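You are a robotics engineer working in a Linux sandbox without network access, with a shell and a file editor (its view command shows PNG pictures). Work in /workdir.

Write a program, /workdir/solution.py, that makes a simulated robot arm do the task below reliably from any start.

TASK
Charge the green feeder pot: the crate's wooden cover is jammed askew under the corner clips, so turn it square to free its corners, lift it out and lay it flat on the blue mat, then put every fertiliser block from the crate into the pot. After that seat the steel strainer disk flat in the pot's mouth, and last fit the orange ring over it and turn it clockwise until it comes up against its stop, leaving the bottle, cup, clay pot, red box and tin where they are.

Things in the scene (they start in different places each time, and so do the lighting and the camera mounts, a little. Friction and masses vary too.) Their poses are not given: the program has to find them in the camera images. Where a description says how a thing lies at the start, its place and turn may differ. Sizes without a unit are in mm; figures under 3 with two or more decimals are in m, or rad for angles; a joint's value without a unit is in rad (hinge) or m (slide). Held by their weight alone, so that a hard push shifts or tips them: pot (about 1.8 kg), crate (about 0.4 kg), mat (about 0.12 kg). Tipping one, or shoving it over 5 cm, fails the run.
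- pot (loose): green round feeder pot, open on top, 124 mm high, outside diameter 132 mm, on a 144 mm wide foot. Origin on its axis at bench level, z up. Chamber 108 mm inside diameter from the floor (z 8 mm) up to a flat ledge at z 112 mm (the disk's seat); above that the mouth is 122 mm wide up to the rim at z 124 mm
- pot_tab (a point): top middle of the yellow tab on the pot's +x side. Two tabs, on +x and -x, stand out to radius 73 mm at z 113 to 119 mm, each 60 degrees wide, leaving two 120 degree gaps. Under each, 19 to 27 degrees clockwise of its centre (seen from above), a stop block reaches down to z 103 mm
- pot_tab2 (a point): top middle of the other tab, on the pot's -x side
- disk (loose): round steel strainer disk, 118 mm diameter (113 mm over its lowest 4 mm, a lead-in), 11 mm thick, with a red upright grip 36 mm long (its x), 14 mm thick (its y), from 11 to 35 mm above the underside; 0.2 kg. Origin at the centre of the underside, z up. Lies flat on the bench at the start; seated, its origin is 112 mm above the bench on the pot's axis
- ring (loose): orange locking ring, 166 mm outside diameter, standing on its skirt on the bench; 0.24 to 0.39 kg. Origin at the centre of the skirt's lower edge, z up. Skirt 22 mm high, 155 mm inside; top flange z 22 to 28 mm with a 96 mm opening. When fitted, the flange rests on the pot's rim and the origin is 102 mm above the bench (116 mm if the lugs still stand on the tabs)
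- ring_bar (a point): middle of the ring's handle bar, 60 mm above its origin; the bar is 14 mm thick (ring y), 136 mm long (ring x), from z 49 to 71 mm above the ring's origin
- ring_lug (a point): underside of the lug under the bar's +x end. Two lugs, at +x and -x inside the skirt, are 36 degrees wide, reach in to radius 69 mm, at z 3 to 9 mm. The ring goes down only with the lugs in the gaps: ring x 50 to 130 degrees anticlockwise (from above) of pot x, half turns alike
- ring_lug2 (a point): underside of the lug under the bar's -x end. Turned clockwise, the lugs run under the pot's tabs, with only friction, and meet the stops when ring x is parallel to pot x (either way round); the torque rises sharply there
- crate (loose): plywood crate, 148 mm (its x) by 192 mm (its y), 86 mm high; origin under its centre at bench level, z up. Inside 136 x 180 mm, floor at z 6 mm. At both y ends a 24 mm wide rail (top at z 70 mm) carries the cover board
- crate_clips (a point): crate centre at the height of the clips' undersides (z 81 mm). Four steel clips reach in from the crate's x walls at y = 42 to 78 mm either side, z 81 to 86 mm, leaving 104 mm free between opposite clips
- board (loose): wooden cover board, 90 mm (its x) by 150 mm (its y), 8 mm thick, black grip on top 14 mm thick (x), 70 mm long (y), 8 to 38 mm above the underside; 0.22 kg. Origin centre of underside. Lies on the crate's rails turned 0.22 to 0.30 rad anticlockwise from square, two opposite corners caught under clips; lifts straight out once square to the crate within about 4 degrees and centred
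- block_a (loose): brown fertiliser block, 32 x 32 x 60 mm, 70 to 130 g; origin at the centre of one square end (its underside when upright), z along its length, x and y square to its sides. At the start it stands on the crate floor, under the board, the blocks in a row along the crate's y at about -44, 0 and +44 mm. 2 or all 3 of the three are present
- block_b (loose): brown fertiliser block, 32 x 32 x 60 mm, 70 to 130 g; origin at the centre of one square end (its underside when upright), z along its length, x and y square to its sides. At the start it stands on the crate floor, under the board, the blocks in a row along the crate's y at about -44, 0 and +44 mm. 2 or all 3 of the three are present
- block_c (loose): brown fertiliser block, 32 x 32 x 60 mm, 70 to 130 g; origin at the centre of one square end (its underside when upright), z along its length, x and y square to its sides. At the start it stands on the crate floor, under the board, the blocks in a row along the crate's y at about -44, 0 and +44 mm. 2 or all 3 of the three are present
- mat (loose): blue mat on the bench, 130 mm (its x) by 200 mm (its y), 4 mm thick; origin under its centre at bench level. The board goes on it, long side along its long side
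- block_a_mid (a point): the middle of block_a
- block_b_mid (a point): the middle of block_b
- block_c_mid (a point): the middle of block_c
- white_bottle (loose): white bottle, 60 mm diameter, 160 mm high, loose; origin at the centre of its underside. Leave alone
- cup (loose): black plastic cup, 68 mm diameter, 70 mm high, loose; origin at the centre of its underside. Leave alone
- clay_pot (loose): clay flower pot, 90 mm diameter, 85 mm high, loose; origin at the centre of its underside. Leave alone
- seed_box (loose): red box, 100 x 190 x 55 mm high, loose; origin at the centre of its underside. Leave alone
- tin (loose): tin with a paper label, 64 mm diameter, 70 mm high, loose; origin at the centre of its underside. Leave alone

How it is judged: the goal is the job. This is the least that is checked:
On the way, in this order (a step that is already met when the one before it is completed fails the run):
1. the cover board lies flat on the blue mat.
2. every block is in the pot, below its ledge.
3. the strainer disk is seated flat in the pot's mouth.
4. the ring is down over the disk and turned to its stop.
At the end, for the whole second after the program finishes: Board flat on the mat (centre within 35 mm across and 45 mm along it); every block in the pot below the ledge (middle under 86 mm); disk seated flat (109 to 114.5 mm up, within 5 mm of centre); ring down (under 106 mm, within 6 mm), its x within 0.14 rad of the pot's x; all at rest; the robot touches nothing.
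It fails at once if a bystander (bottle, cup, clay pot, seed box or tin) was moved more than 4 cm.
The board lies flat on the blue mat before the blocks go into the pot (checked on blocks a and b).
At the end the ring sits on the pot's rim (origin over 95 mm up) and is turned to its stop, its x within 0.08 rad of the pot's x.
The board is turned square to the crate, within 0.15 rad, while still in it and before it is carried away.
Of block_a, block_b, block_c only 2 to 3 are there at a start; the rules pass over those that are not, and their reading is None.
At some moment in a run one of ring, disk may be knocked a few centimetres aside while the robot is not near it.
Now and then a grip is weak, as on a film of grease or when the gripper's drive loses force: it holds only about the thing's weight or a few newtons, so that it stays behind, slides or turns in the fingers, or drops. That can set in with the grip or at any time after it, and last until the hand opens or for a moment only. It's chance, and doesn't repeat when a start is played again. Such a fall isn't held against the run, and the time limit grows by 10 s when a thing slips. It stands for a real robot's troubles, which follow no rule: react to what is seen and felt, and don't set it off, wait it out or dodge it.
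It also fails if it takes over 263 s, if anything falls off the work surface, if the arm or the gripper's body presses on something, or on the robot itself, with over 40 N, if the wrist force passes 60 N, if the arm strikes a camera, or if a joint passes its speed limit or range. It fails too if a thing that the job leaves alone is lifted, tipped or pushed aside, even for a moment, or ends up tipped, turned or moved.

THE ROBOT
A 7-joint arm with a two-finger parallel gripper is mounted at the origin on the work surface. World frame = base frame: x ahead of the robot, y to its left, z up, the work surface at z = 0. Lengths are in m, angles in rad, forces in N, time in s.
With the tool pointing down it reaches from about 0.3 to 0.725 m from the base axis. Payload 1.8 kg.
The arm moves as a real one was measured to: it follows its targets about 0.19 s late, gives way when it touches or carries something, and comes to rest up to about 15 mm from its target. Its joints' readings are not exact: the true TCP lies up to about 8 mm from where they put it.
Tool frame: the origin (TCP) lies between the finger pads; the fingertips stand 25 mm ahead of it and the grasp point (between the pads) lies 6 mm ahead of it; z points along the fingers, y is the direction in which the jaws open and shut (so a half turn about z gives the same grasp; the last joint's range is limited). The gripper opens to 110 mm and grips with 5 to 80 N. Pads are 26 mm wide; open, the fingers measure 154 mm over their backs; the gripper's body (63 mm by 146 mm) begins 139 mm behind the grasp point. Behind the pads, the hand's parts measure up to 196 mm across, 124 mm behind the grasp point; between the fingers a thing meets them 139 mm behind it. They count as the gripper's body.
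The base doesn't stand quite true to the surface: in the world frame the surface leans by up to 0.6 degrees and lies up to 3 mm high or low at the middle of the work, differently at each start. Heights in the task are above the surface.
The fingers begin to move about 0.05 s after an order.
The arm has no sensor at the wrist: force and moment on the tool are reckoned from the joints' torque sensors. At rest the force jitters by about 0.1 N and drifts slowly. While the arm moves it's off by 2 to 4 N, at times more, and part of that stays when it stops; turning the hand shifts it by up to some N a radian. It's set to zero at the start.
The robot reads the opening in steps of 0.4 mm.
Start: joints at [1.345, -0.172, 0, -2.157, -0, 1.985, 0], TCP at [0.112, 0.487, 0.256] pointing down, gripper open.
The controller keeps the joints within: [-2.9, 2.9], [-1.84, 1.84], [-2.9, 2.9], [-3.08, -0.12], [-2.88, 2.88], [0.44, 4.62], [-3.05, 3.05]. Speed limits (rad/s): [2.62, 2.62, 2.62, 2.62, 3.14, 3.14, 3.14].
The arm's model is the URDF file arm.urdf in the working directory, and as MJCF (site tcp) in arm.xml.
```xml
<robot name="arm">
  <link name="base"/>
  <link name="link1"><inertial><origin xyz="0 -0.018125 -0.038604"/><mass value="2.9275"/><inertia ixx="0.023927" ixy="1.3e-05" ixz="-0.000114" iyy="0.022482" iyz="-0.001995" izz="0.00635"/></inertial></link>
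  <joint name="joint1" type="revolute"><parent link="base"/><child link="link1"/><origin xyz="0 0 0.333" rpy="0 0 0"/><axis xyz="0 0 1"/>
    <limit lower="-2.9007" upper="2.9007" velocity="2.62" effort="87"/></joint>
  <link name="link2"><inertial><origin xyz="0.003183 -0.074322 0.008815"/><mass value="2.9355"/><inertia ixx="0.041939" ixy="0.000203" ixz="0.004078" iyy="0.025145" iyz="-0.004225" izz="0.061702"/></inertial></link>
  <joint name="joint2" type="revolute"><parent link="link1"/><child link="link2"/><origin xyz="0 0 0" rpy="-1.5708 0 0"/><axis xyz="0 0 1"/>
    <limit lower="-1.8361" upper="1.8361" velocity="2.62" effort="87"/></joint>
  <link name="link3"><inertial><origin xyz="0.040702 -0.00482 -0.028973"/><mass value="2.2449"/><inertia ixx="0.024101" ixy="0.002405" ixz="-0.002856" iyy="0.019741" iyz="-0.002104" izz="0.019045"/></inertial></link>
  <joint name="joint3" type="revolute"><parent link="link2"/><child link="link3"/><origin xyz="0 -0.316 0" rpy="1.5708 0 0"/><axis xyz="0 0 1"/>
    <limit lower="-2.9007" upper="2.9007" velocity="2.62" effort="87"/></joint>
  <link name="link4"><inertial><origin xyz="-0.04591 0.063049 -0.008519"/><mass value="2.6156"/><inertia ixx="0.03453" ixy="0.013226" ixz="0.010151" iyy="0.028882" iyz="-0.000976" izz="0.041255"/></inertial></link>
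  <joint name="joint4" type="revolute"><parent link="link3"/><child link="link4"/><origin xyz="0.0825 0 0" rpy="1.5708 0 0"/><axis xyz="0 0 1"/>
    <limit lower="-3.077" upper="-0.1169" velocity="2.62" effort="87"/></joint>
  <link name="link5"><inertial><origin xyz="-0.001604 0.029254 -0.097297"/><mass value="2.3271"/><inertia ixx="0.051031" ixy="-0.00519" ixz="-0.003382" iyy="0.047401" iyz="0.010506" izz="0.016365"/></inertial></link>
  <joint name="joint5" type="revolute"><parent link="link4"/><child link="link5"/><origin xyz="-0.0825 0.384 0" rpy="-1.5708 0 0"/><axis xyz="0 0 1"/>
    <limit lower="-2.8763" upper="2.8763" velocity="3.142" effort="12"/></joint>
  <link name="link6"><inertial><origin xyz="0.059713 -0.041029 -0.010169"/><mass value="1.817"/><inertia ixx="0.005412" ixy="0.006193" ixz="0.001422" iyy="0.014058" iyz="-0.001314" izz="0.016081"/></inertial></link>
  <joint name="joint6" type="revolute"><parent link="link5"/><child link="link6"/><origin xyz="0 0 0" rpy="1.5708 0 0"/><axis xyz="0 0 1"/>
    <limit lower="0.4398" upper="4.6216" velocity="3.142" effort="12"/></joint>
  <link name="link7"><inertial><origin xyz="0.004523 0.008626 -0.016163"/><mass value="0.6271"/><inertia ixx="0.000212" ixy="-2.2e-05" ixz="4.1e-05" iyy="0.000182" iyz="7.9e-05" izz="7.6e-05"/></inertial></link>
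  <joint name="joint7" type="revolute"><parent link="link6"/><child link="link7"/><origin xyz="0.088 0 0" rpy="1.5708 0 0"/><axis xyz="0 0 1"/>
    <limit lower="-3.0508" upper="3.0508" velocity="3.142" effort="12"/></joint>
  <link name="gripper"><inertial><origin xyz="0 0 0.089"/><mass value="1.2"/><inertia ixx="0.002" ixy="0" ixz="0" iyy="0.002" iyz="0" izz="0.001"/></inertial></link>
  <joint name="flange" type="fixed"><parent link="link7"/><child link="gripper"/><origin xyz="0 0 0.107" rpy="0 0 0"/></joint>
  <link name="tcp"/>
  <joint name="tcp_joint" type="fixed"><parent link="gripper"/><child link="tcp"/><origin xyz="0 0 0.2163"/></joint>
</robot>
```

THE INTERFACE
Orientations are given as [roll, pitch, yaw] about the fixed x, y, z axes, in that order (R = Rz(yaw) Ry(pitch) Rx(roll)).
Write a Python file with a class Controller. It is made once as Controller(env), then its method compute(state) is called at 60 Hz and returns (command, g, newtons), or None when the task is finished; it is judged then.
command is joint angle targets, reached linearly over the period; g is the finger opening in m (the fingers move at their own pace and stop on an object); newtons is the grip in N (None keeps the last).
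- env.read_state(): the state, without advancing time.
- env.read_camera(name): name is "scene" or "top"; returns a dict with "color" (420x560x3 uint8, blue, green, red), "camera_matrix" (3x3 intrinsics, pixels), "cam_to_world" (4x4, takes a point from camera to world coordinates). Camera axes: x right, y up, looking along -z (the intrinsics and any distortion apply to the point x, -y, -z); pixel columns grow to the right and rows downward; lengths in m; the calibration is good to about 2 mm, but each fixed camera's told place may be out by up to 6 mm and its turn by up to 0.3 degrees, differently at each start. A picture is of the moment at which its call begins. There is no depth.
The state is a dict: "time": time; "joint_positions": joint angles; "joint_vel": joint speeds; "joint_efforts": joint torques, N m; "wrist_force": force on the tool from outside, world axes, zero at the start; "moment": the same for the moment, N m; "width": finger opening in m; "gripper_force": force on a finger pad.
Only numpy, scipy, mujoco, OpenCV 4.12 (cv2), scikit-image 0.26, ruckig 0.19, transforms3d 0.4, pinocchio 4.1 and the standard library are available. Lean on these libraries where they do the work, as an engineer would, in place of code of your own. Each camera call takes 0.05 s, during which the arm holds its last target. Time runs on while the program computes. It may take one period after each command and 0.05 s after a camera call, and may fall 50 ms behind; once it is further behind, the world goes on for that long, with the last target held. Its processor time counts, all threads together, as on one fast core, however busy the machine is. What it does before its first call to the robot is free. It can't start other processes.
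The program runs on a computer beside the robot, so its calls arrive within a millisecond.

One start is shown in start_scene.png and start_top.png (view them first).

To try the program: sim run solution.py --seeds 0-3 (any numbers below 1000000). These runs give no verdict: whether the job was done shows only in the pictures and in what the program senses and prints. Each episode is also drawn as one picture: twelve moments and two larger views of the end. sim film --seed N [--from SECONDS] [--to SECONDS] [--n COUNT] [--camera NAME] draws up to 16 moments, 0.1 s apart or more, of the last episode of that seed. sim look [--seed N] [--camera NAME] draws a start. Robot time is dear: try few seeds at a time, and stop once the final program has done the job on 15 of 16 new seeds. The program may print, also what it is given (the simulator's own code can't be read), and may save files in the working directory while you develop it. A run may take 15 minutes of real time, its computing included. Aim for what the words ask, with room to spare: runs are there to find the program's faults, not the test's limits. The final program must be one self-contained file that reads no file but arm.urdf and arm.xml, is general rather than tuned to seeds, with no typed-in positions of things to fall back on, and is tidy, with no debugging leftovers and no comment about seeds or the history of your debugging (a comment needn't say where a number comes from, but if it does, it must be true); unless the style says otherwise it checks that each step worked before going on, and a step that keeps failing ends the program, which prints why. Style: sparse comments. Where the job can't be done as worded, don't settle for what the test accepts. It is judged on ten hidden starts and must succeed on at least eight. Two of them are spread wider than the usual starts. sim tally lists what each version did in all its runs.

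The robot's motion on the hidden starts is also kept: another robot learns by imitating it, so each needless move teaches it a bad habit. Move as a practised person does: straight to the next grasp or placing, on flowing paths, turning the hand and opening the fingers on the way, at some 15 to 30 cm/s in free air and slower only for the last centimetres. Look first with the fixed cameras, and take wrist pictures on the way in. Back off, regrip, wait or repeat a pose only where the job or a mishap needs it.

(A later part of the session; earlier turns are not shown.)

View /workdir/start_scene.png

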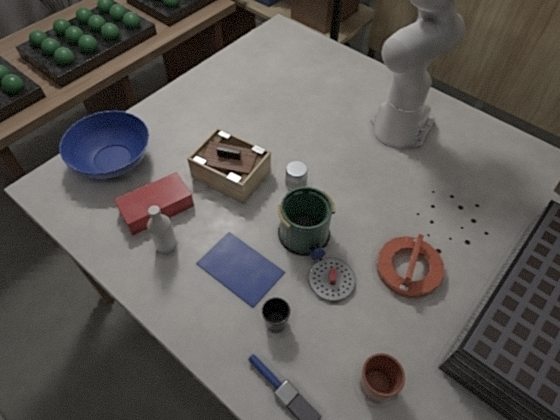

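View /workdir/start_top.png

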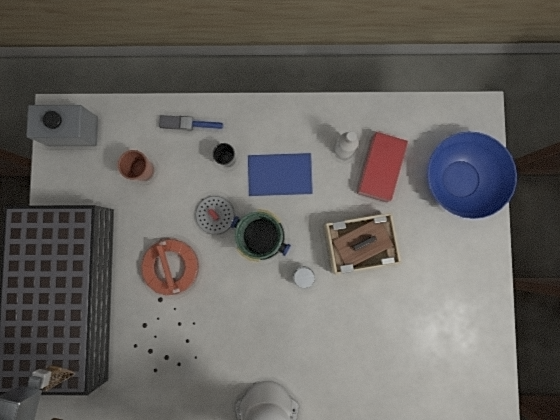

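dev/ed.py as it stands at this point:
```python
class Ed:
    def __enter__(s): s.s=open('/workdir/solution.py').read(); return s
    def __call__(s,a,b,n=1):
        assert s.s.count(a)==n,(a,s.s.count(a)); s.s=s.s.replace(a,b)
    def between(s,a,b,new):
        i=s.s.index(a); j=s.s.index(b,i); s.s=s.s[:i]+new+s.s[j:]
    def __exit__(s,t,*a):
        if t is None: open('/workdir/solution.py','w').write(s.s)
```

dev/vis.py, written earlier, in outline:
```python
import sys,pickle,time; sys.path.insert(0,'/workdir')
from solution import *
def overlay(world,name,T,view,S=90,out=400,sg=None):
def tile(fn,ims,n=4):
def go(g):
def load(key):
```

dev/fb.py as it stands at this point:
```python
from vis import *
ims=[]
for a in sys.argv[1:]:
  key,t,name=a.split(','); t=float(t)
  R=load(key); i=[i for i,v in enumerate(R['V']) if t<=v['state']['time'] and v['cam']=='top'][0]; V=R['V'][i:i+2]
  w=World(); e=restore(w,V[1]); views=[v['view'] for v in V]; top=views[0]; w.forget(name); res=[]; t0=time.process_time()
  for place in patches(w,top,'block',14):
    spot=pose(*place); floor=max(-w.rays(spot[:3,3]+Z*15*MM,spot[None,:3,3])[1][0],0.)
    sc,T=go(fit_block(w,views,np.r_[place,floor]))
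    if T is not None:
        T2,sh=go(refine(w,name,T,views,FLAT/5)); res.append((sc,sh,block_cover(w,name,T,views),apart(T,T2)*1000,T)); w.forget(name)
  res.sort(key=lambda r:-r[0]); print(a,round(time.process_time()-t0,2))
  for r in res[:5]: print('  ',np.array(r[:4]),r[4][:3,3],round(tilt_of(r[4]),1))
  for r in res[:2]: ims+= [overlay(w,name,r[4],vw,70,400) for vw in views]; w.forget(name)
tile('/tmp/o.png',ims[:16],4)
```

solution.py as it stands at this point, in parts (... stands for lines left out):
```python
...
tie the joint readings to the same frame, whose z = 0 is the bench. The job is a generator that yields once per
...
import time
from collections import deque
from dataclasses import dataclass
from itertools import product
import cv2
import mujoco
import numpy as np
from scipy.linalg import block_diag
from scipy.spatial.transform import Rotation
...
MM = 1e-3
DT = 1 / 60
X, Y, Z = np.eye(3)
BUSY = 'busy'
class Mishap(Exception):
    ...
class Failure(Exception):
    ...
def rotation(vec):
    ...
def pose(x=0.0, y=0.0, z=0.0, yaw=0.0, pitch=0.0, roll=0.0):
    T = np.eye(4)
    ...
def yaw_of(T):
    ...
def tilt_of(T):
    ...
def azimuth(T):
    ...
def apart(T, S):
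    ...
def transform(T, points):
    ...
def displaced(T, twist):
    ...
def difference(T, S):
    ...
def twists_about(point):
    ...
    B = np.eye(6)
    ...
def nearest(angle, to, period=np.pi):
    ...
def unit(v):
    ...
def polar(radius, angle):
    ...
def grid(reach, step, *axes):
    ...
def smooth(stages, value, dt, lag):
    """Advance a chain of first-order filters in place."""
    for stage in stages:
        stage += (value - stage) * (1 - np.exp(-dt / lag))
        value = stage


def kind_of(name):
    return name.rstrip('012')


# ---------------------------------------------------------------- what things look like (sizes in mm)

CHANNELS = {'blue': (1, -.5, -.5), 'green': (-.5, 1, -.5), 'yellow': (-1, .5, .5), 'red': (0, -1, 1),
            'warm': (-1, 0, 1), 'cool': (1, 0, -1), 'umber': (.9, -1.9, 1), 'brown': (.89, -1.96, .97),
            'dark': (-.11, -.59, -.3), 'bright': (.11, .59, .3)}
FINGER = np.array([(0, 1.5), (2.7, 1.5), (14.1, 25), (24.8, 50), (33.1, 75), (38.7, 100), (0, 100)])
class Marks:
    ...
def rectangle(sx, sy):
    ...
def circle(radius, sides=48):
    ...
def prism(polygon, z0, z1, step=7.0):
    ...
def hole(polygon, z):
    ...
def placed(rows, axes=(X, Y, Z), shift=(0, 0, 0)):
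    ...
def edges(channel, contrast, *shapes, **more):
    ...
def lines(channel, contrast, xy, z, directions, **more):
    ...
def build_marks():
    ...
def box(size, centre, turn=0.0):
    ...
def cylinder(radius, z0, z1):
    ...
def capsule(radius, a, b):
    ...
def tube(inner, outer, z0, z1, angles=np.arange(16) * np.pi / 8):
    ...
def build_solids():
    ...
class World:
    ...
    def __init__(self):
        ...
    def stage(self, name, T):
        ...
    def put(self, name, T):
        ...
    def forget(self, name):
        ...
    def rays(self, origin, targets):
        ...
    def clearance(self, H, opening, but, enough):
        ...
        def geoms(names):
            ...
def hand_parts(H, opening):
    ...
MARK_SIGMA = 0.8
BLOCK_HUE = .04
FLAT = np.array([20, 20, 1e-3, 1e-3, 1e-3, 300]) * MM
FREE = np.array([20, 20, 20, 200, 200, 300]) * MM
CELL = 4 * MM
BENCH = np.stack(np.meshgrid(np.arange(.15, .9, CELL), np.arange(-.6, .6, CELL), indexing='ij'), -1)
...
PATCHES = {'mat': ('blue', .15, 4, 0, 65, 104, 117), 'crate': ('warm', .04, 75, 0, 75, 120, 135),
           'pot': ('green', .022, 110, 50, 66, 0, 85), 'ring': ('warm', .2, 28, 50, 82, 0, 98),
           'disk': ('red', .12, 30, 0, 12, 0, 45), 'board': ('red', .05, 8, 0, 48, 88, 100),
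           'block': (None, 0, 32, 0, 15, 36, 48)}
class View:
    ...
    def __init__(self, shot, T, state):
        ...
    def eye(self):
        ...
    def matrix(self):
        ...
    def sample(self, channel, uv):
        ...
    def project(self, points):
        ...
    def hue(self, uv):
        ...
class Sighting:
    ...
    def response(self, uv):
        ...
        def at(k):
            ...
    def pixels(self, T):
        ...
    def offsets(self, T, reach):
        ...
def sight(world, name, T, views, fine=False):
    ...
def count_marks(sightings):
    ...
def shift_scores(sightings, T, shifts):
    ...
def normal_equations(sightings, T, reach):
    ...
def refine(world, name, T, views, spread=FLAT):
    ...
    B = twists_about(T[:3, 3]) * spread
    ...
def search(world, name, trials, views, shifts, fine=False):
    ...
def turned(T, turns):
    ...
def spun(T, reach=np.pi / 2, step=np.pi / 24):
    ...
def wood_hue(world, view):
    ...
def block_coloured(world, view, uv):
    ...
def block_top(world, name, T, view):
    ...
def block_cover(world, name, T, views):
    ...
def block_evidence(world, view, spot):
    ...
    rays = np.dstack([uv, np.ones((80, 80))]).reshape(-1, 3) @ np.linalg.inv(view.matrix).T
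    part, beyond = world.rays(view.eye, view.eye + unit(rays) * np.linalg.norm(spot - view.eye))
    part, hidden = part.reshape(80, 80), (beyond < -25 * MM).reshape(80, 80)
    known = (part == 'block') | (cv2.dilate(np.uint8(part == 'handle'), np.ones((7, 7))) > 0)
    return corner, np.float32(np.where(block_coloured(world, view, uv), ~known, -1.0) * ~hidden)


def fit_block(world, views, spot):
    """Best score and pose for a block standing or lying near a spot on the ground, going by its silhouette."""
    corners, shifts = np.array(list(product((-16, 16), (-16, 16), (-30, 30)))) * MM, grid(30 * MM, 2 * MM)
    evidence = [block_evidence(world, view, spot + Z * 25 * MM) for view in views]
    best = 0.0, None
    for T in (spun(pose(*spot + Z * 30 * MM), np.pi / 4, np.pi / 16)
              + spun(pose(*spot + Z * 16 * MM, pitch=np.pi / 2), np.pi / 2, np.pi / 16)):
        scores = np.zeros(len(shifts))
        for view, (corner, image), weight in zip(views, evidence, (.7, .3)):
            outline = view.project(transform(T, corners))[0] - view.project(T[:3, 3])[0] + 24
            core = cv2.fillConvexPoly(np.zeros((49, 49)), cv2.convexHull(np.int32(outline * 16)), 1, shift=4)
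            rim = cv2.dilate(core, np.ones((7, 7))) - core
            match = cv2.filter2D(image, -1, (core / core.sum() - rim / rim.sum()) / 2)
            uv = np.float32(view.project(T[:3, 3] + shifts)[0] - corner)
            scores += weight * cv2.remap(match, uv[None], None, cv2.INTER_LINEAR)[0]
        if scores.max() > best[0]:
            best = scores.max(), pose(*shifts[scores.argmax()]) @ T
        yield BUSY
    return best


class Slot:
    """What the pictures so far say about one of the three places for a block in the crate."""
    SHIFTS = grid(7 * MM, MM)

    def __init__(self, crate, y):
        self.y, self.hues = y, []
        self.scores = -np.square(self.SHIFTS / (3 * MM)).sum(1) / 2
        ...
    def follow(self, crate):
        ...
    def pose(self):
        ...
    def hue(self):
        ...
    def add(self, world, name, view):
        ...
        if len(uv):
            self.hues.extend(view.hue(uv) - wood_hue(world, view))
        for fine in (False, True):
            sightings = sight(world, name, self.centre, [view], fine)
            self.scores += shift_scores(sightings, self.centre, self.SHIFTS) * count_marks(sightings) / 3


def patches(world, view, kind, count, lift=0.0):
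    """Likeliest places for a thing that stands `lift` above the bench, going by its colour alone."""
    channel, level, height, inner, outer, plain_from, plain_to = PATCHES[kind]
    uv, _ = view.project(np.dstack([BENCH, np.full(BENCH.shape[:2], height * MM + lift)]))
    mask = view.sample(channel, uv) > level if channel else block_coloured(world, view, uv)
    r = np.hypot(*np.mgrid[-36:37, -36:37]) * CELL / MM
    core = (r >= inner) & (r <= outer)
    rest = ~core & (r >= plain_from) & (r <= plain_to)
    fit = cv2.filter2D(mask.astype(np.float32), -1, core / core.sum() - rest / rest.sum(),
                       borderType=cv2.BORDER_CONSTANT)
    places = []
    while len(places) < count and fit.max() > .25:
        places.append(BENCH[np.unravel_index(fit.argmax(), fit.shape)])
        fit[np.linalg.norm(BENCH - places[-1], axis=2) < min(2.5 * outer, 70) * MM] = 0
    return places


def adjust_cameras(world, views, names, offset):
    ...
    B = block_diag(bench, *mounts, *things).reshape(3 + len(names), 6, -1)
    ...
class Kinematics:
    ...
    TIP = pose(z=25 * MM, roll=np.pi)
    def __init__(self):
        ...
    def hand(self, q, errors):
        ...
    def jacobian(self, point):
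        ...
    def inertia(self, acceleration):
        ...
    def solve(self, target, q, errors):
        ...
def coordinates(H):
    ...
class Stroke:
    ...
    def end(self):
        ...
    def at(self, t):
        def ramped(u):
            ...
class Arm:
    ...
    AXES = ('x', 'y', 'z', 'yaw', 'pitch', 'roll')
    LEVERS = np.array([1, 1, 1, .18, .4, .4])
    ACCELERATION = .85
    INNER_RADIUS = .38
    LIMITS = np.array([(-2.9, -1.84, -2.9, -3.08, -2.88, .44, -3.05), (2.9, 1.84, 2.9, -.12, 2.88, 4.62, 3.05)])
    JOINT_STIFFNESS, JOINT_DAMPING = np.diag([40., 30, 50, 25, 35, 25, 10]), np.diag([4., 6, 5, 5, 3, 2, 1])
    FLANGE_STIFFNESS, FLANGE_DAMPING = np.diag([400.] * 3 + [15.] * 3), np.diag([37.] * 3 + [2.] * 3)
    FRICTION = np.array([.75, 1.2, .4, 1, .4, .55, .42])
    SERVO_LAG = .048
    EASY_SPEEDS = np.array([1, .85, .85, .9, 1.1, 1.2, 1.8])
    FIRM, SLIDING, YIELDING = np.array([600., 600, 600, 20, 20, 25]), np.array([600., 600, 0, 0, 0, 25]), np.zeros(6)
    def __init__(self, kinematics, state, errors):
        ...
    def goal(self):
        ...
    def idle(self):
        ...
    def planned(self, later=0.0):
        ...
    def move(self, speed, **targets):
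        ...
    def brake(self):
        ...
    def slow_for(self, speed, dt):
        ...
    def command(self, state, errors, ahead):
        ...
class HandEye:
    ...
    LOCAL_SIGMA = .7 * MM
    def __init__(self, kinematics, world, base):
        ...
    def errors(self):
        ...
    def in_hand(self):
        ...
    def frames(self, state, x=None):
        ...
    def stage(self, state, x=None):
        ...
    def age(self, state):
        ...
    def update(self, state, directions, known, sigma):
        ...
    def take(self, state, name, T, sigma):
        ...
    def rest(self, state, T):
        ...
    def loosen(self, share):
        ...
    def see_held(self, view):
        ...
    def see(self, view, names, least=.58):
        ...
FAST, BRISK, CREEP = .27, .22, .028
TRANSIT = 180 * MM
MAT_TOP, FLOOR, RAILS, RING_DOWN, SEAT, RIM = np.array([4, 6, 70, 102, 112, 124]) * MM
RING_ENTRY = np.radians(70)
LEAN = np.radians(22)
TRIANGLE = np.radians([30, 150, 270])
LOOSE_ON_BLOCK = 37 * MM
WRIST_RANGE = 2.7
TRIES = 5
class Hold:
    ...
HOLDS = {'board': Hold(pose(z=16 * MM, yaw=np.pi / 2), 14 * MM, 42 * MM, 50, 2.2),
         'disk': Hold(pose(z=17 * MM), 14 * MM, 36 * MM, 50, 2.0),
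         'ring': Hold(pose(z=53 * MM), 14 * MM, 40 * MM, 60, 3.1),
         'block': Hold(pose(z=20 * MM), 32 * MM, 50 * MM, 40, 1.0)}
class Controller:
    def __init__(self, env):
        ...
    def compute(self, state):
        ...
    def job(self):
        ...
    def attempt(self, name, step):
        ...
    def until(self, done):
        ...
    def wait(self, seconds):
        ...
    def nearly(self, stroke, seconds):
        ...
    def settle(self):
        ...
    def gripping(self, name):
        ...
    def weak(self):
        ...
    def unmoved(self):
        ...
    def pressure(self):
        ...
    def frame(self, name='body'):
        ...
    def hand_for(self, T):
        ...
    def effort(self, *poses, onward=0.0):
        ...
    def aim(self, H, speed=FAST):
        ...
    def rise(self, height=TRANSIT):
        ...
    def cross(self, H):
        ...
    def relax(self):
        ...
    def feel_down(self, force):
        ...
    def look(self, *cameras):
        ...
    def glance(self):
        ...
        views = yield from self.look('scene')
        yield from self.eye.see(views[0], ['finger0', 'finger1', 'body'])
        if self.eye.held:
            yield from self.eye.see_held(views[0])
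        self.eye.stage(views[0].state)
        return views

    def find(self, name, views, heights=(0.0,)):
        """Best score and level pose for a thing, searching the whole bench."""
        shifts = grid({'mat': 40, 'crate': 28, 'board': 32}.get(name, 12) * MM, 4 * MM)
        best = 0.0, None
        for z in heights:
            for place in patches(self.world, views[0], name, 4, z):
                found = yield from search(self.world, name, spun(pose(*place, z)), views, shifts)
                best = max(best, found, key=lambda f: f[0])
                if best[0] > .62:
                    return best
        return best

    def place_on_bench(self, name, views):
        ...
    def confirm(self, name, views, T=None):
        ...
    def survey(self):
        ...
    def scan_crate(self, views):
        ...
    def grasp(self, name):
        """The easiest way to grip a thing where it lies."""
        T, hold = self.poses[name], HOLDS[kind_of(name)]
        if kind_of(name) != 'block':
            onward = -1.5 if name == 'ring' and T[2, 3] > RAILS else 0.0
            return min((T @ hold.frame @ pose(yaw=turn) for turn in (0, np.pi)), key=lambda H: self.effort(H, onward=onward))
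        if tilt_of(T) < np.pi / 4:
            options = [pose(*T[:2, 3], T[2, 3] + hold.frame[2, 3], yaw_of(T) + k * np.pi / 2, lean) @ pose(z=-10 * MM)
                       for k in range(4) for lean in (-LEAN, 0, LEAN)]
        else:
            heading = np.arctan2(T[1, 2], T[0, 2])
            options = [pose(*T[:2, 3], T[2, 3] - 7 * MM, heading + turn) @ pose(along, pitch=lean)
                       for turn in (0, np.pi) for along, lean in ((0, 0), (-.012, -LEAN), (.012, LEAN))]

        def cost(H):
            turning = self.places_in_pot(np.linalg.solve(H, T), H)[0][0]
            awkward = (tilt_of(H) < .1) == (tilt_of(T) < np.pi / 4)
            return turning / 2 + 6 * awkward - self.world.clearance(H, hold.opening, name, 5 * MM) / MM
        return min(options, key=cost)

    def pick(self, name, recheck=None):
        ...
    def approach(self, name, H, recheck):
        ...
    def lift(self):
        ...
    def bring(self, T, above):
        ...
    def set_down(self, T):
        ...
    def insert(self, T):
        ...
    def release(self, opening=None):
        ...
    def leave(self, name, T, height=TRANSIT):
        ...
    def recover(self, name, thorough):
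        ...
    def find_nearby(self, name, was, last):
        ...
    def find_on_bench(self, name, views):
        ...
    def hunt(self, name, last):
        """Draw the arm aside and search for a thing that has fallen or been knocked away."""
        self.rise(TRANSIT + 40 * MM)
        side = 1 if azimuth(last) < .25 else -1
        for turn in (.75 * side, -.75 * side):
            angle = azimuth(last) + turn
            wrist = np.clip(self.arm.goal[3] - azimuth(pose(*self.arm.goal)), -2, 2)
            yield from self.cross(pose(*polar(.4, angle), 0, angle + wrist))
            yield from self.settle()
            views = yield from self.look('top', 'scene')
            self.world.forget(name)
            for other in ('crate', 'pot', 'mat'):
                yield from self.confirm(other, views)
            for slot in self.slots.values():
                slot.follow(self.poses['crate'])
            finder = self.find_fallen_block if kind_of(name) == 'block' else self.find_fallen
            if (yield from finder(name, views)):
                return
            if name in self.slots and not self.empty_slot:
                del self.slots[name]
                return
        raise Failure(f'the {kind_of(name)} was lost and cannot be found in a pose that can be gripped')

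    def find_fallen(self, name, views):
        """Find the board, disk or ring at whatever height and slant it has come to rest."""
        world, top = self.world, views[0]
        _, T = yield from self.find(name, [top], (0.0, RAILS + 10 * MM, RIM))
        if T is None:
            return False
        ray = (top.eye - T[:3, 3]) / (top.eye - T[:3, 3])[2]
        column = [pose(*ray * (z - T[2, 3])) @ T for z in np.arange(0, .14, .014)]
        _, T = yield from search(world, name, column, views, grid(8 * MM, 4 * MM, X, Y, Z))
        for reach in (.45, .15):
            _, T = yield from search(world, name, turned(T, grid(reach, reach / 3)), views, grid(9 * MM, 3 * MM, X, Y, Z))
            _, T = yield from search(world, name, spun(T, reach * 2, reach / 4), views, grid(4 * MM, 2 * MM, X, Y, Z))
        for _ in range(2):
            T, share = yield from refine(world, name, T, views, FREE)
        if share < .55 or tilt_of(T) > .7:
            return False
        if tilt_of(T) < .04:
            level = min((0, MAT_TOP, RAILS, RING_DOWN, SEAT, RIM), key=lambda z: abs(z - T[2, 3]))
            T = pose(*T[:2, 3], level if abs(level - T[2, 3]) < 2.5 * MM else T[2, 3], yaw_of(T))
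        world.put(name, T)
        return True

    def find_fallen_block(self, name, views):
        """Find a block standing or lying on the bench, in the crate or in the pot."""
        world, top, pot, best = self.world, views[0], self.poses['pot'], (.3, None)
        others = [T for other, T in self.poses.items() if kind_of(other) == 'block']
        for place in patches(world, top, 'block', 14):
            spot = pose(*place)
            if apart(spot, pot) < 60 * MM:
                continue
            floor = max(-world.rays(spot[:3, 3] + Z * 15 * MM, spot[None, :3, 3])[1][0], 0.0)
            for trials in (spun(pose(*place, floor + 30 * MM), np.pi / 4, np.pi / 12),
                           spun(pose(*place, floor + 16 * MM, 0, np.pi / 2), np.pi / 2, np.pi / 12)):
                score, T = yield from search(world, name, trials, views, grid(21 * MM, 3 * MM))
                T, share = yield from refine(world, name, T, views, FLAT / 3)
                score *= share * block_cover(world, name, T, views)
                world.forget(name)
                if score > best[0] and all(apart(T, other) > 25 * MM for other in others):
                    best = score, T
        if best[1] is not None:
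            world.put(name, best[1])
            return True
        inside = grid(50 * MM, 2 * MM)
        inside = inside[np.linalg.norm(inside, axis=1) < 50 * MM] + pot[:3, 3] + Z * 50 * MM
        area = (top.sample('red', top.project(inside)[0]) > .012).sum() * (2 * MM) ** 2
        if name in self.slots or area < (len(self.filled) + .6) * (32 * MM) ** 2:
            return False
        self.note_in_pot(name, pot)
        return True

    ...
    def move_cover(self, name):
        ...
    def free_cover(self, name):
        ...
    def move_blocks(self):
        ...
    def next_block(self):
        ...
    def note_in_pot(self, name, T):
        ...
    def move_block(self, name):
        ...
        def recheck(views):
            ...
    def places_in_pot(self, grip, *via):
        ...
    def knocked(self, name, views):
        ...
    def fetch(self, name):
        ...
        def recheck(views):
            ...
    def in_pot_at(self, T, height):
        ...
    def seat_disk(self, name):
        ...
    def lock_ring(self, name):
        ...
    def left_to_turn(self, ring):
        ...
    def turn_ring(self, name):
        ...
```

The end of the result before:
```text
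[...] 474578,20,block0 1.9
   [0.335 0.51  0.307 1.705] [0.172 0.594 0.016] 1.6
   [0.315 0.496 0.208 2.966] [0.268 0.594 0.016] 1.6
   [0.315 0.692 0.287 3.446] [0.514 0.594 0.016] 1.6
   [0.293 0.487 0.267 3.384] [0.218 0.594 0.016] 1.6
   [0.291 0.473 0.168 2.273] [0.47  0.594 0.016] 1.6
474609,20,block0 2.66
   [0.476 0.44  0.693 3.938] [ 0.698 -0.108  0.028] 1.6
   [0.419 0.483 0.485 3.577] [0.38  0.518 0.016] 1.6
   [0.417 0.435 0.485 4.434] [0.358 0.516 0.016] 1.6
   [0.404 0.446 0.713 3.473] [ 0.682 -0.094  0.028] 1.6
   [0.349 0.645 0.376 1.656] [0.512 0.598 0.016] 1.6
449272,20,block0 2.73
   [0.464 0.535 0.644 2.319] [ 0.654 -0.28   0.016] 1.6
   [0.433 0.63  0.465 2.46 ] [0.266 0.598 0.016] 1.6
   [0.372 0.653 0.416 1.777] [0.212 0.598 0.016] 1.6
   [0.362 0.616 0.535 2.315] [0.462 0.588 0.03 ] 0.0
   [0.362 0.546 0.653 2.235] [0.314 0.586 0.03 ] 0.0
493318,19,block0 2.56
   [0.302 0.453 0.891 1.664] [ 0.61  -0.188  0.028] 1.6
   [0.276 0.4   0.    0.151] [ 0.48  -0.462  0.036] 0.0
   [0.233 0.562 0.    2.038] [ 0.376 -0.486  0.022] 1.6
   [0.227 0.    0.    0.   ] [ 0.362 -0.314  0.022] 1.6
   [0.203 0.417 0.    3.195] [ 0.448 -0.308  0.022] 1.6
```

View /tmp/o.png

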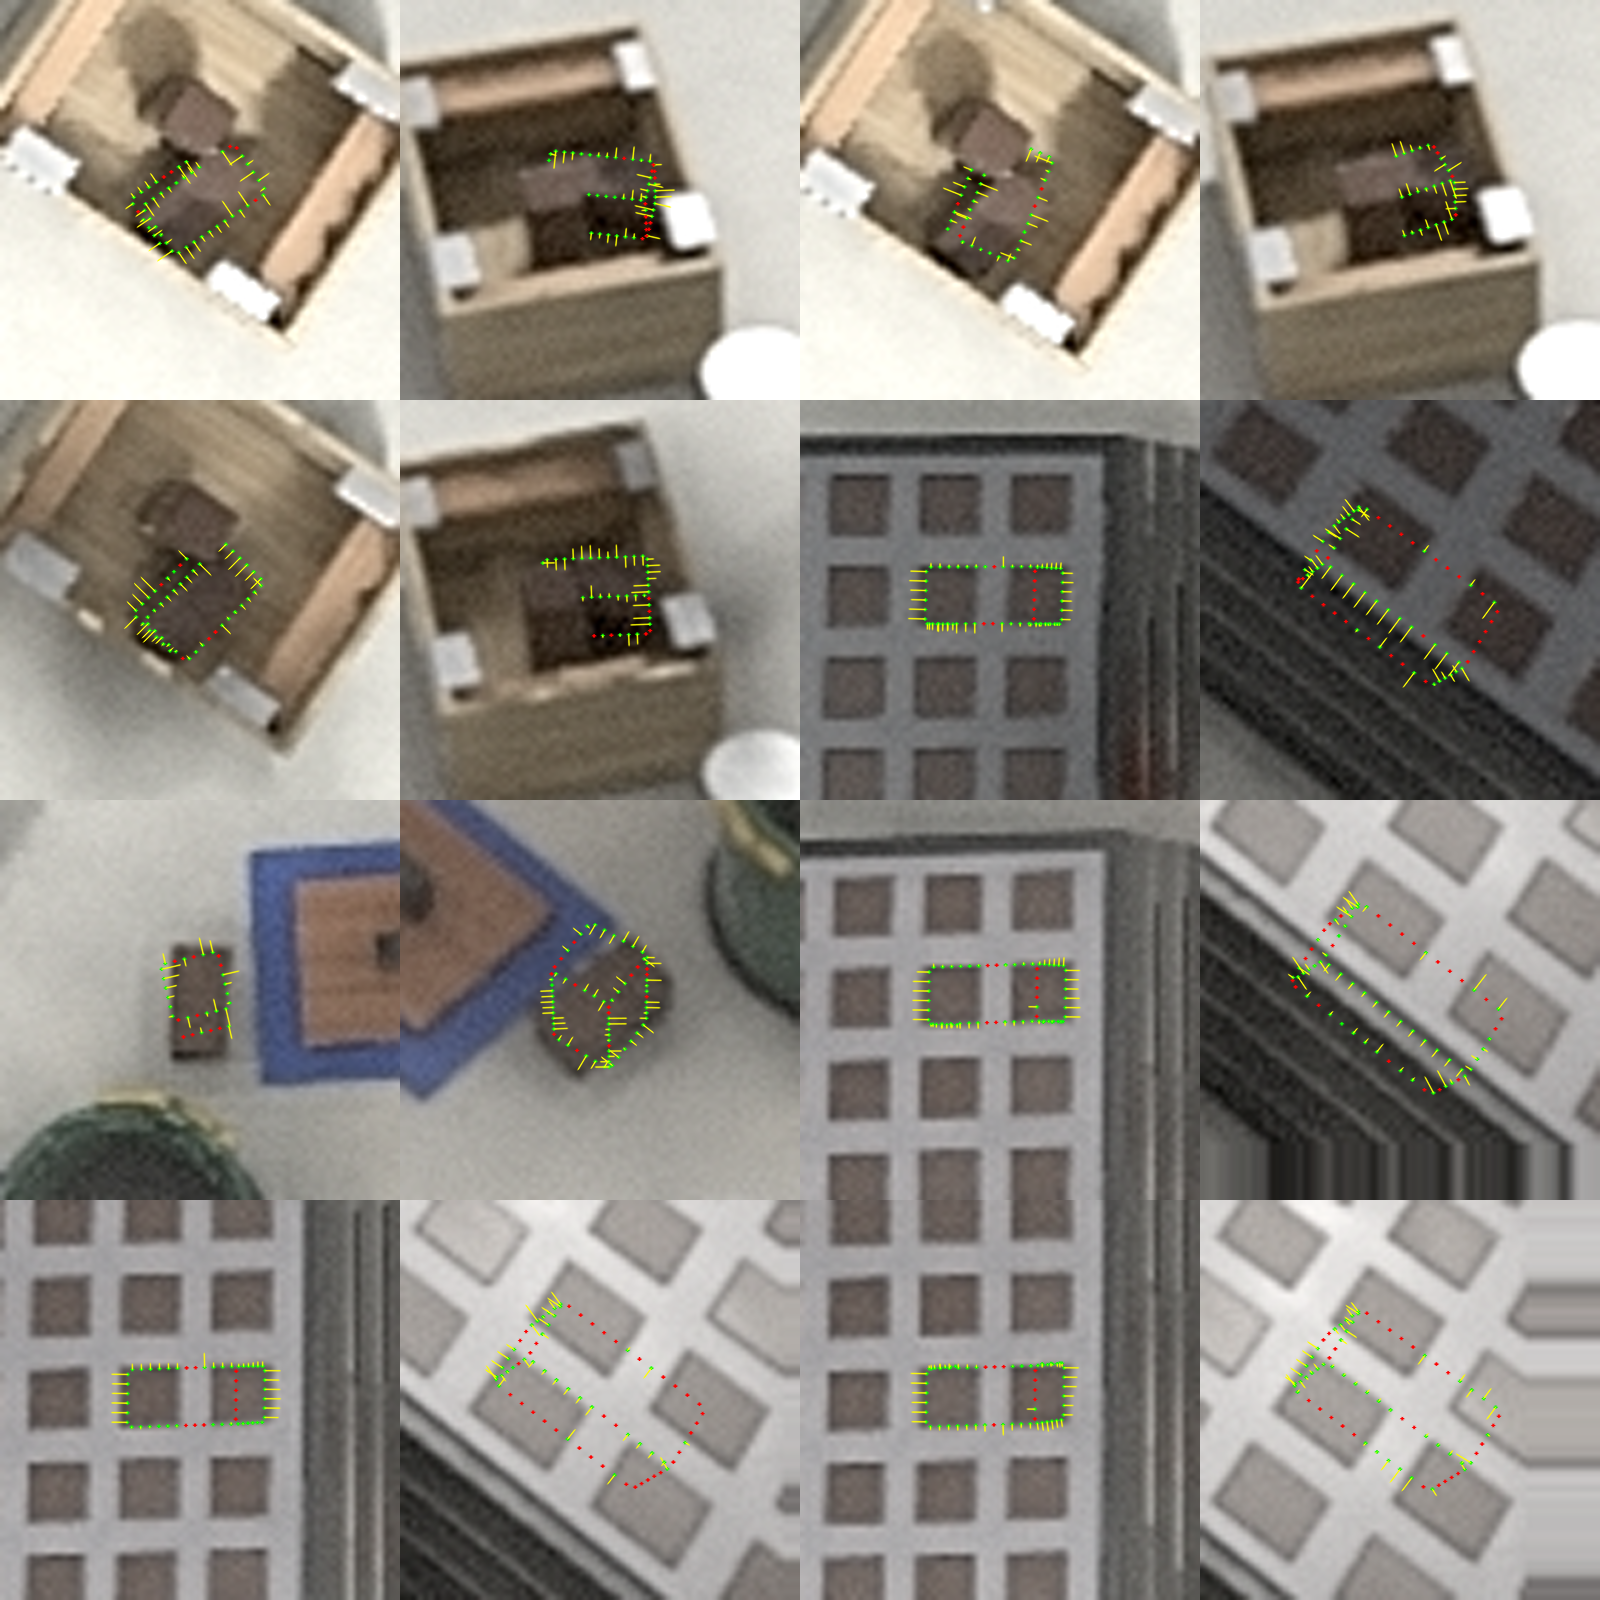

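```bash
cd /workdir && python - <<'E'
import sys; sys.path.insert(0,'dev')
from ed import Ed
with Ed() as r:
    r.between("def fit_block","class Slot:",'''def fit_block(world, name, views, spot):
    """Best score and pose for a block standing or lying near a spot on the ground, by silhouette and edges."""
    corners, shifts = np.array(list(product((-16, 16), (-16, 16), (-30, 30)))) * MM, grid(30 * MM, 2 * MM)
    evidence = [block_evidence(world, view, spot + Z * 25 * MM) for view in views]

    def silhouette(T):
        scores = np.zeros(len(shifts))
        for view, (corner, image), weight in zip(views, evidence, (.7, .3)):
            outline = view.project(transform(T, corners))[0] - view.project(T[:3, 3])[0] + 24
            core = cv2.fillConvexPoly(np.zeros((49, 49)), cv2.convexHull(np.int32(outline * 16)), 1, shift=4)
            rim = cv2.dilate(core, np.ones((7, 7))) - core
            match = cv2.filter2D(image, -1, (core / core.sum() - rim / rim.sum()) / 2)
            uv = np.float32(view.project(T[:3, 3] + shifts)[0] - corner)
            scores += weight * cv2.remap(match, uv[None], None, cv2.INTER_LINEAR)[0]
        return scores.max(), pose(*shifts[scores.argmax()]) @ T

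    fits = []
    for trials in (spun(pose(*spot + Z * 30 * MM), np.pi / 4, np.pi / 16),
                   spun(pose(*spot + Z * 16 * MM, pitch=np.pi / 2), np.pi / 2, np.pi / 16)):
        score, T = best_of(map(silhouette, trials))
        _, T = yield from search(world, name, spun(T, .2, .1), views, grid(4 * MM, MM), fine=True)
        T, share = yield from refine(world, name, T, views, FLAT / 5)
        fits.append((score * share * block_cover(world, name, T, views), T))
        world.forget(name)
    return best_of(fits)


''')
    r('''def kind_of(name):''','''def best_of(scored):
    return max(scored, key=lambda pair: pair[0])


def kind_of(name):''')
    r("best = max(best, found, key=lambda f: f[0])","best = best_of([best, found])")
    r("def patches(world, view, kind, count, lift=0.0):","def patches(world, view, kind, count, lift=0.0, near=None):")
    r("    places = []\n    while len(places)","    if near is not None:\n        fit[np.linalg.norm(BENCH - near[:2, 3], axis=2) > .4] = 0\n    places = []\n    while len(places)")
    r("(yield from finder(name, views))","(yield from finder(name, views, last))")
    r("def find_fallen(self, name, views):","def find_fallen(self, name, views, last):")
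    r("self.find(name, [top], (0.0, RAILS + 10 * MM, RIM))","self.find(name, [top], (0.0, RAILS + 10 * MM, RIM), last)")
    r("def find(self, name, views, heights=(0.0,)):","def find(self, name, views, heights=(0.0,), near=None):")
    r("name, 4, z):","name, 4, z, near):")
    r('"""Best score and level pose for a thing, searching the whole bench."""','"""Best score and level pose for a thing, searching the bench."""')
    r.between("    def find_fallen_block","        inside = grid(",'''    def find_fallen_block(self, name, views, last):
        """Find a block standing or lying on the bench, in the crate or in the pot."""
        world, top, pot, best = self.world, views[0], self.poses['pot'], (.25, None)
        for place in patches(world, top, 'block', 8, near=last):
            if apart(pose(*place), pot) > 60 * MM:
                spot = np.r_[place, 0]
                spot[2] = max(-world.rays(spot + Z * 15 * MM, spot[None])[1][0], 0.0)
                best = best_of([best, (yield from fit_block(world, name, views, spot))])
        if best[1] is not None:
            world.put(name, best[1])
            return True
''')
    r.between("        if tilt_of(T) < np.pi / 4:\n            options","    def pick(",'''        options, best = [], (-np.inf, None)
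        for lean, roll in product((-LEAN, 0, LEAN), (0, -.33, .33) if name in self.strays else (0,)):
            if tilt_of(T) < np.pi / 4:
                top = T[:3, 3] + Z * hold.frame[2, 3]
                options += [(6 * (lean == 0) + 3 * (roll != 0), pose(*top, yaw_of(T) + k * np.pi / 2, lean, roll))
                            for k in range(4)]
            else:
                top, heading = T[:3, 3] + Z * 4 * MM, np.arctan2(T[1, 2], T[0, 2])
                options += [(2 * (lean != 0) + 3 * (roll != 0) + abs(along) / .01,
                             pose(*top, heading + turn) @ pose(along, pitch=lean, roll=roll))
                            for turn in (0, np.pi) for along in (-.015, 0, .015)]
        options = [(awkward, H @ pose(z=-10 * MM)) for awkward, H in options]
        options = [(awkward + self.places_in_pot(np.linalg.solve(H, T), H)[0][0] / 2, H) for awkward, H in options]
        for cost, H in sorted(options, key=lambda option: option[0]):
            if -cost > best[0]:
                gap = min(self.world.clearance(pose(z=up) @ H, hold.opening, name, 5 * MM) for up in (0, .035))
                best = best_of([best, (2 * (gap / MM - 5) - cost, H)])
        return best[1]

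''')
E
cat > dev/fb.py <<'E'
from vis import *
ims=[]
for a in sys.argv[1:]:
  key,t,name=a.split(','); t=float(t)
  R=load(key); i=[i for i,v in enumerate(R['V']) if t<=v['state']['time'] and v['cam']=='top'][0]; V=R['V'][i:i+2]
  c=Controller(None); w=c.world; e=restore(w,V[1]); views=[v['view'] for v in V]; top=views[0]; w.forget(name); res=[]; t0=time.process_time()
  for place in patches(w,top,'block',8,near=(w.poses['crate']+w.poses['pot'])/2):
    spot=pose(*place); floor=max(-w.rays(spot[:3,3]+Z*15*MM,spot[None,:3,3])[1][0],0.)
    res.append(go(fit_block(w,name,views,np.r_[place,floor])))
  res.sort(key=lambda r:-r[0]); print(a,round(time.process_time()-t0,2))
  for r in res[:3]: print('  ',round(r[0],2),r[1][:3,3],round(tilt_of(r[1]),1))
  if res and res[0][0]>.25:
    T=res[0][1]; ims+= [overlay(w,name,T,vw,70,400) for vw in views]; w.put(name,T); c.strays=[name]; c.arm=Arm(c.kin,V[1]['state'],np.zeros(16)); t0=time.process_time(); H=c.grasp(name)
    print('   grasp',coordinates(H),[round(w.clearance(pose(z=u)@H,.05,name,.01)*1000,1) for u in(0,.02,.04,.06)],time.process_time()-t0)
tile('/tmp/o.png',ims[:16],4)
E
python dev/fb.py 476659,23.4,block0 476659,27,block0 475057,29,block0  475057,42,block0 474578,20,block0 474609,20,block0 449272,20,block0 493318,19,block0 474578,15,block1 474609,15,block1 493318,10,block1; python dev/kin.py | sed -n 5,8p
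```

View /tmp/o.png

```text
476659,23.4,block0 1.0
   0.43 [ 0.337 -0.332  0.022] 1.6
   0.27 [ 0.349 -0.339  0.022] 1.6
   0.11 [ 0.713 -0.027  0.028] 1.6
   grasp [ 0.335 -0.334  0.017 -0.787 -0.    -0.33 ] [-2.9, -2.4, -1.4, -0.1] 0.23534854400000027
476659,27,block0 1.12
   0.38 [ 0.339 -0.334  0.022] 1.6
   0.16 [ 0.353 -0.337  0.022] 1.6
   0.13 [ 0.712 -0.027  0.028] 1.6
   grasp [ 0.339 -0.334  0.016 -0.853 -0.     0.   ] [-6.0, -9.0, -3.8, -1.0] 0.16583296299999972
475057,29,block0 1.03
   0.49 [ 0.677 -0.019  0.016] 1.6
   0.15 [ 0.71  -0.143  0.028] 1.6
   0.02 [ 0.675 -0.086  0.028] 1.6
   grasp [ 0.677 -0.019  0.01  -0.052 -0.     0.   ] [7.5, 10.0, 10.0, 10.0] 0.12839084700000036
475057,42,block0 1.88
   0.14 [ 0.71  -0.143  0.028] 1.6
   0.06 [ 0.726 -0.13   0.028] 1.6
   0.02 [ 0.681 -0.084  0.042] 0.0
474578,20,block0 1.99
   0.08 [ 0.667 -0.104  0.028] 1.6
   0.04 [ 0.645 -0.134  0.028] 1.6
   0.02 [0.61  0.156 0.016] 1.6
474609,20,block0 1.45
   0.16 [ 0.693 -0.105  0.028] 1.6
   0.11 [ 0.679 -0.097  0.028] 1.6
   0.09 [ 0.71  -0.103  0.042] 0.0
449272,20,block0 1.51
   0.17 [ 0.647 -0.279  0.016] 1.6
   0.17 [0.51  0.049 0.024] 1.6
   0.12 [ 0.665 -0.093  0.028] 1.6
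493318,19,block0 1.51
   0.16 [ 0.615 -0.192  0.028] 1.6
   0.03 [ 0.637 -0.128  0.042] 0.0
   0.01 [ 0.623 -0.469  0.016] 1.6
474578,15,block1 1.71
   0.29 [ 0.413 -0.383  0.022] 1.6
   0.26 [ 0.411 -0.383  0.022] 1.6
   0.18 [0.501 0.028 0.038] 0.0
   grasp [ 0.413 -0.383  0.016  1.016 -0.     0.   ] [7.9, 9.1, 9.1, 10.0] 0.1023081949999991
474609,15,block1 1.32
   0.14 [ 0.731 -0.05   0.028] 1.6
   0.11 [ 0.68  -0.104  0.028] 1.6
   0.11 [ 0.68  -0.104  0.028] 1.6
493318,10,block1 1.3
   0.05 [ 0.406 -0.331  0.022] 1.6
   0.04 [ 0.413 -0.446  0.022] 1.6
   0.03 [ 0.618 -0.321  0.016] 1.6
30
   [ 4.411 12.051  0.301  0.088  1.083  5.    20.13 ]
   [ 1.896  8.437  0.253  0.036  0.563  5.    12.981]
   [ 9.107 16.988  0.473  0.12   1.727  5.    25.788]
```

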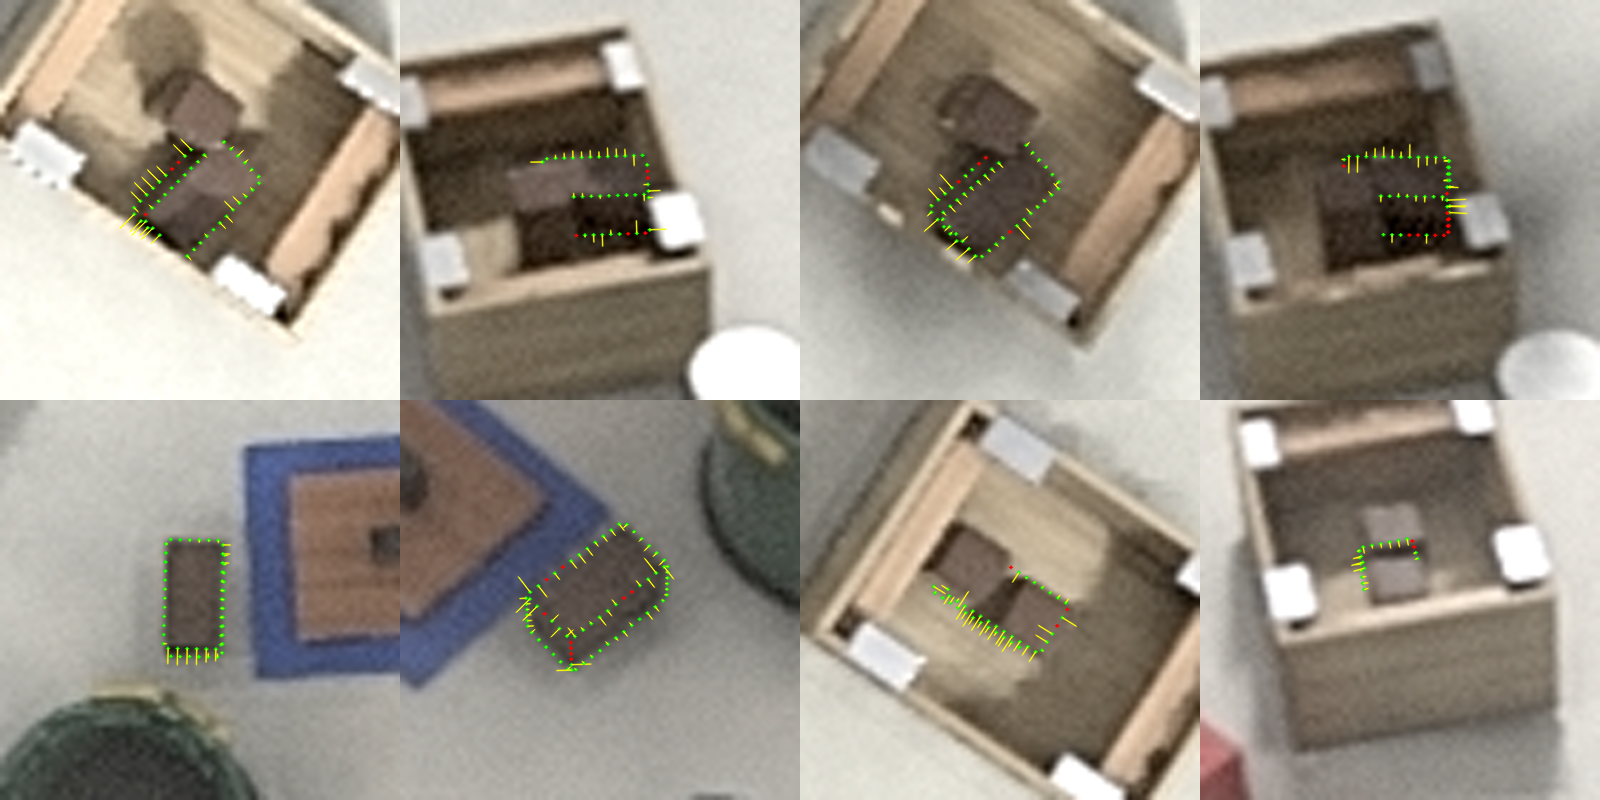

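```bash
cd /workdir && cat > dev/fb2.py <<'E'
from vis import *
import solution as S, inspect
src=inspect.getsource(fit_block).replace("        world.forget(name)\n","        world.forget(name); LOG.append((score,share,block_cover(world,name,T,views),count_marks(sight(world,name,T,views,True)),tilt_of(T),*T[:2,3]));world.forget(name)\n")
LOG=[]; exec(src)
for key in sys.argv[1:]:
  R=load(key)
  for i,v in enumerate(R['V'][:-1]):
    if v['cam']!='top' or not v['eye']: continue
    V=R['V'][i:i+2]; P=R['V'][min(i+2,len(R['V'])-1)]['poses']
    for name in [n for n in P if n.startswith('block') and n in V[1]['poses']]:
      w=World(); e=restore(w,V[1]|dict(poses=P)); views=[v['view'] for v in V]; T0=P[name]; w.forget(name); LOG.clear()
      if w.rays(views[0].eye,T0[None,:3,3]+Z*.03)[1][0]<0: continue
      pl=[p for p in patches(w,views[0],'block',8,near=T0) if np.linalg.norm(p-T0[:2,3])<.03]
      sc,T=go(fit_block(w,name,views,np.r_[T0[:2,3],.006 if T0[2,3]>.02 else 0])); print(key,round(v['state']['time']),name,len(pl),'OK ' if abs(tilt_of(T)-tilt_of(T0))<.1 else 'BAD',round(sc,2),round(apart(T,T0)*1000),np.array(LOG)[:,:4].round(2).tolist())
E
python dev/fb2.py 484414 494268 474283 474609 449272 474578 493318 475057 476659
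```

```text
484414 10 block0 1 OK  0.19 5 [[0.4, 0.5, 0.94, 28.0], [0.32, 0.68, 0.81, 43.0]]
484414 10 block2 1 BAD 0.18 10 [[0.37, 0.44, 0.94, 29.0], [0.3, 0.81, 0.74, 29.0]]
494268 11 block0 2 OK  0.34 8 [[0.59, 0.6, 0.97, 86.0], [0.43, 0.56, 0.96, 75.0]]
494268 11 block1 1 OK  0.45 1 [[0.56, 0.82, 0.97, 71.0], [0.41, 0.59, 0.96, 60.0]]
494268 11 block2 1 OK  0.29 2 [[0.47, 0.63, 0.97, 56.0], [0.36, 0.61, 0.93, 34.0]]
474283 9 block1 1 OK  0.41 1 [[0.53, 0.83, 0.94, 51.0], [0.36, 0.67, 0.93, 57.0]]
474283 9 block2 1 OK  0.29 3 [[0.35, 0.85, 0.97, 52.0], [0.28, 0.53, 0.9, 47.0]]
474609 11 block0 1 OK  0.17 4 [[0.23, 0.86, 0.89, 35.0], [0.2, 0.74, 0.55, 37.0]]
474609 11 block2 1 OK  0.0 43 [[0.15, 0.53, 0.0, 12.0], [0.19, 0.6, 0.0, 11.0]]
474609 19 block2 1 OK  0.16 1 [[0.25, 0.68, 0.92, 55.0], [0.26, 0.65, 0.53, 41.0]]
449272 11 block1 1 BAD 0.17 7 [[0.26, 0.57, 0.94, 32.0], [0.3, 0.6, 0.94, 54.0]]
449272 11 block2 1 OK  0.19 6 [[0.34, 0.58, 0.94, 29.0], [0.32, 0.55, 0.94, 35.0]]
449272 19 block2 1 OK  0.29 3 [[0.4, 0.75, 0.97, 54.0], [0.49, 0.62, 0.8, 55.0]]
474578 11 block0 1 BAD 0.28 10 [[0.43, 0.53, 0.94, 43.0], [0.38, 0.79, 0.91, 43.0]]
474578 11 block1 1 OK  0.28 0 [[0.38, 0.76, 0.94, 31.0], [0.37, 0.74, 0.91, 41.0]]
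474578 11 block2 1 OK  0.26 4 [[0.35, 0.78, 0.94, 29.0], [0.32, 0.77, 0.88, 34.0]]
474578 19 block1 1 BAD 0.3 12 [[0.51, 0.77, 0.49, 69.0], [0.48, 0.67, 0.93, 55.0]]
474578 19 block2 1 OK  0.28 4 [[0.37, 0.79, 0.94, 60.0], [0.37, 0.67, 0.9, 41.0]]
474578 27 block2 1 BAD 0.25 6 [[0.38, 0.79, 0.52, 55.0], [0.4, 0.8, 0.78, 41.0]]
493318 10 block0 1 OK  0.32 3 [[0.45, 0.76, 0.94, 34.0], [0.4, 0.72, 0.89, 39.0]]
493318 10 block2 1 OK  0.31 1 [[0.42, 0.78, 0.94, 24.0], [0.39, 0.83, 0.92, 27.0]]
493318 18 block2 1 OK  0.39 1 [[0.51, 0.8, 0.97, 57.0], [0.4, 0.71, 0.94, 42.0]]
475057 22 block0 1 BAD 0.21 27 [[0.35, 0.59, 0.84, 24.0], [0.32, 0.81, 0.84, 33.0]]
475057 22 block2 1 BAD 0.2 8 [[0.29, 0.67, 0.94, 24.0], [0.33, 0.83, 0.74, 27.0]]
475057 30 block2 1 OK  0.34 3 [[0.42, 0.83, 0.97, 56.0], [0.36, 0.68, 0.7, 44.0]]
475057 30 block0 1 OK  0.49 0 [[0.66, 0.45, 0.76, 103.0], [0.63, 0.8, 0.97, 126.0]]
476659 16 block0 1 OK  0.29 3 [[0.46, 0.7, 0.9, 68.0], [0.36, 0.67, 0.91, 56.0]]
476659 16 block1 1 OK  0.14 2 [[0.36, 0.65, 0.62, 31.0], [0.31, 0.74, 0.58, 48.0]]
476659 24 block1 1 OK  0.4 2 [[0.51, 0.81, 0.97, 85.0], [0.55, 0.5, 0.97, 121.0]]
476659 28 block1 1 OK  0.4 1 [[0.49, 0.84, 0.97, 91.0], [0.51, 0.42, 0.97, 118.0]]
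```

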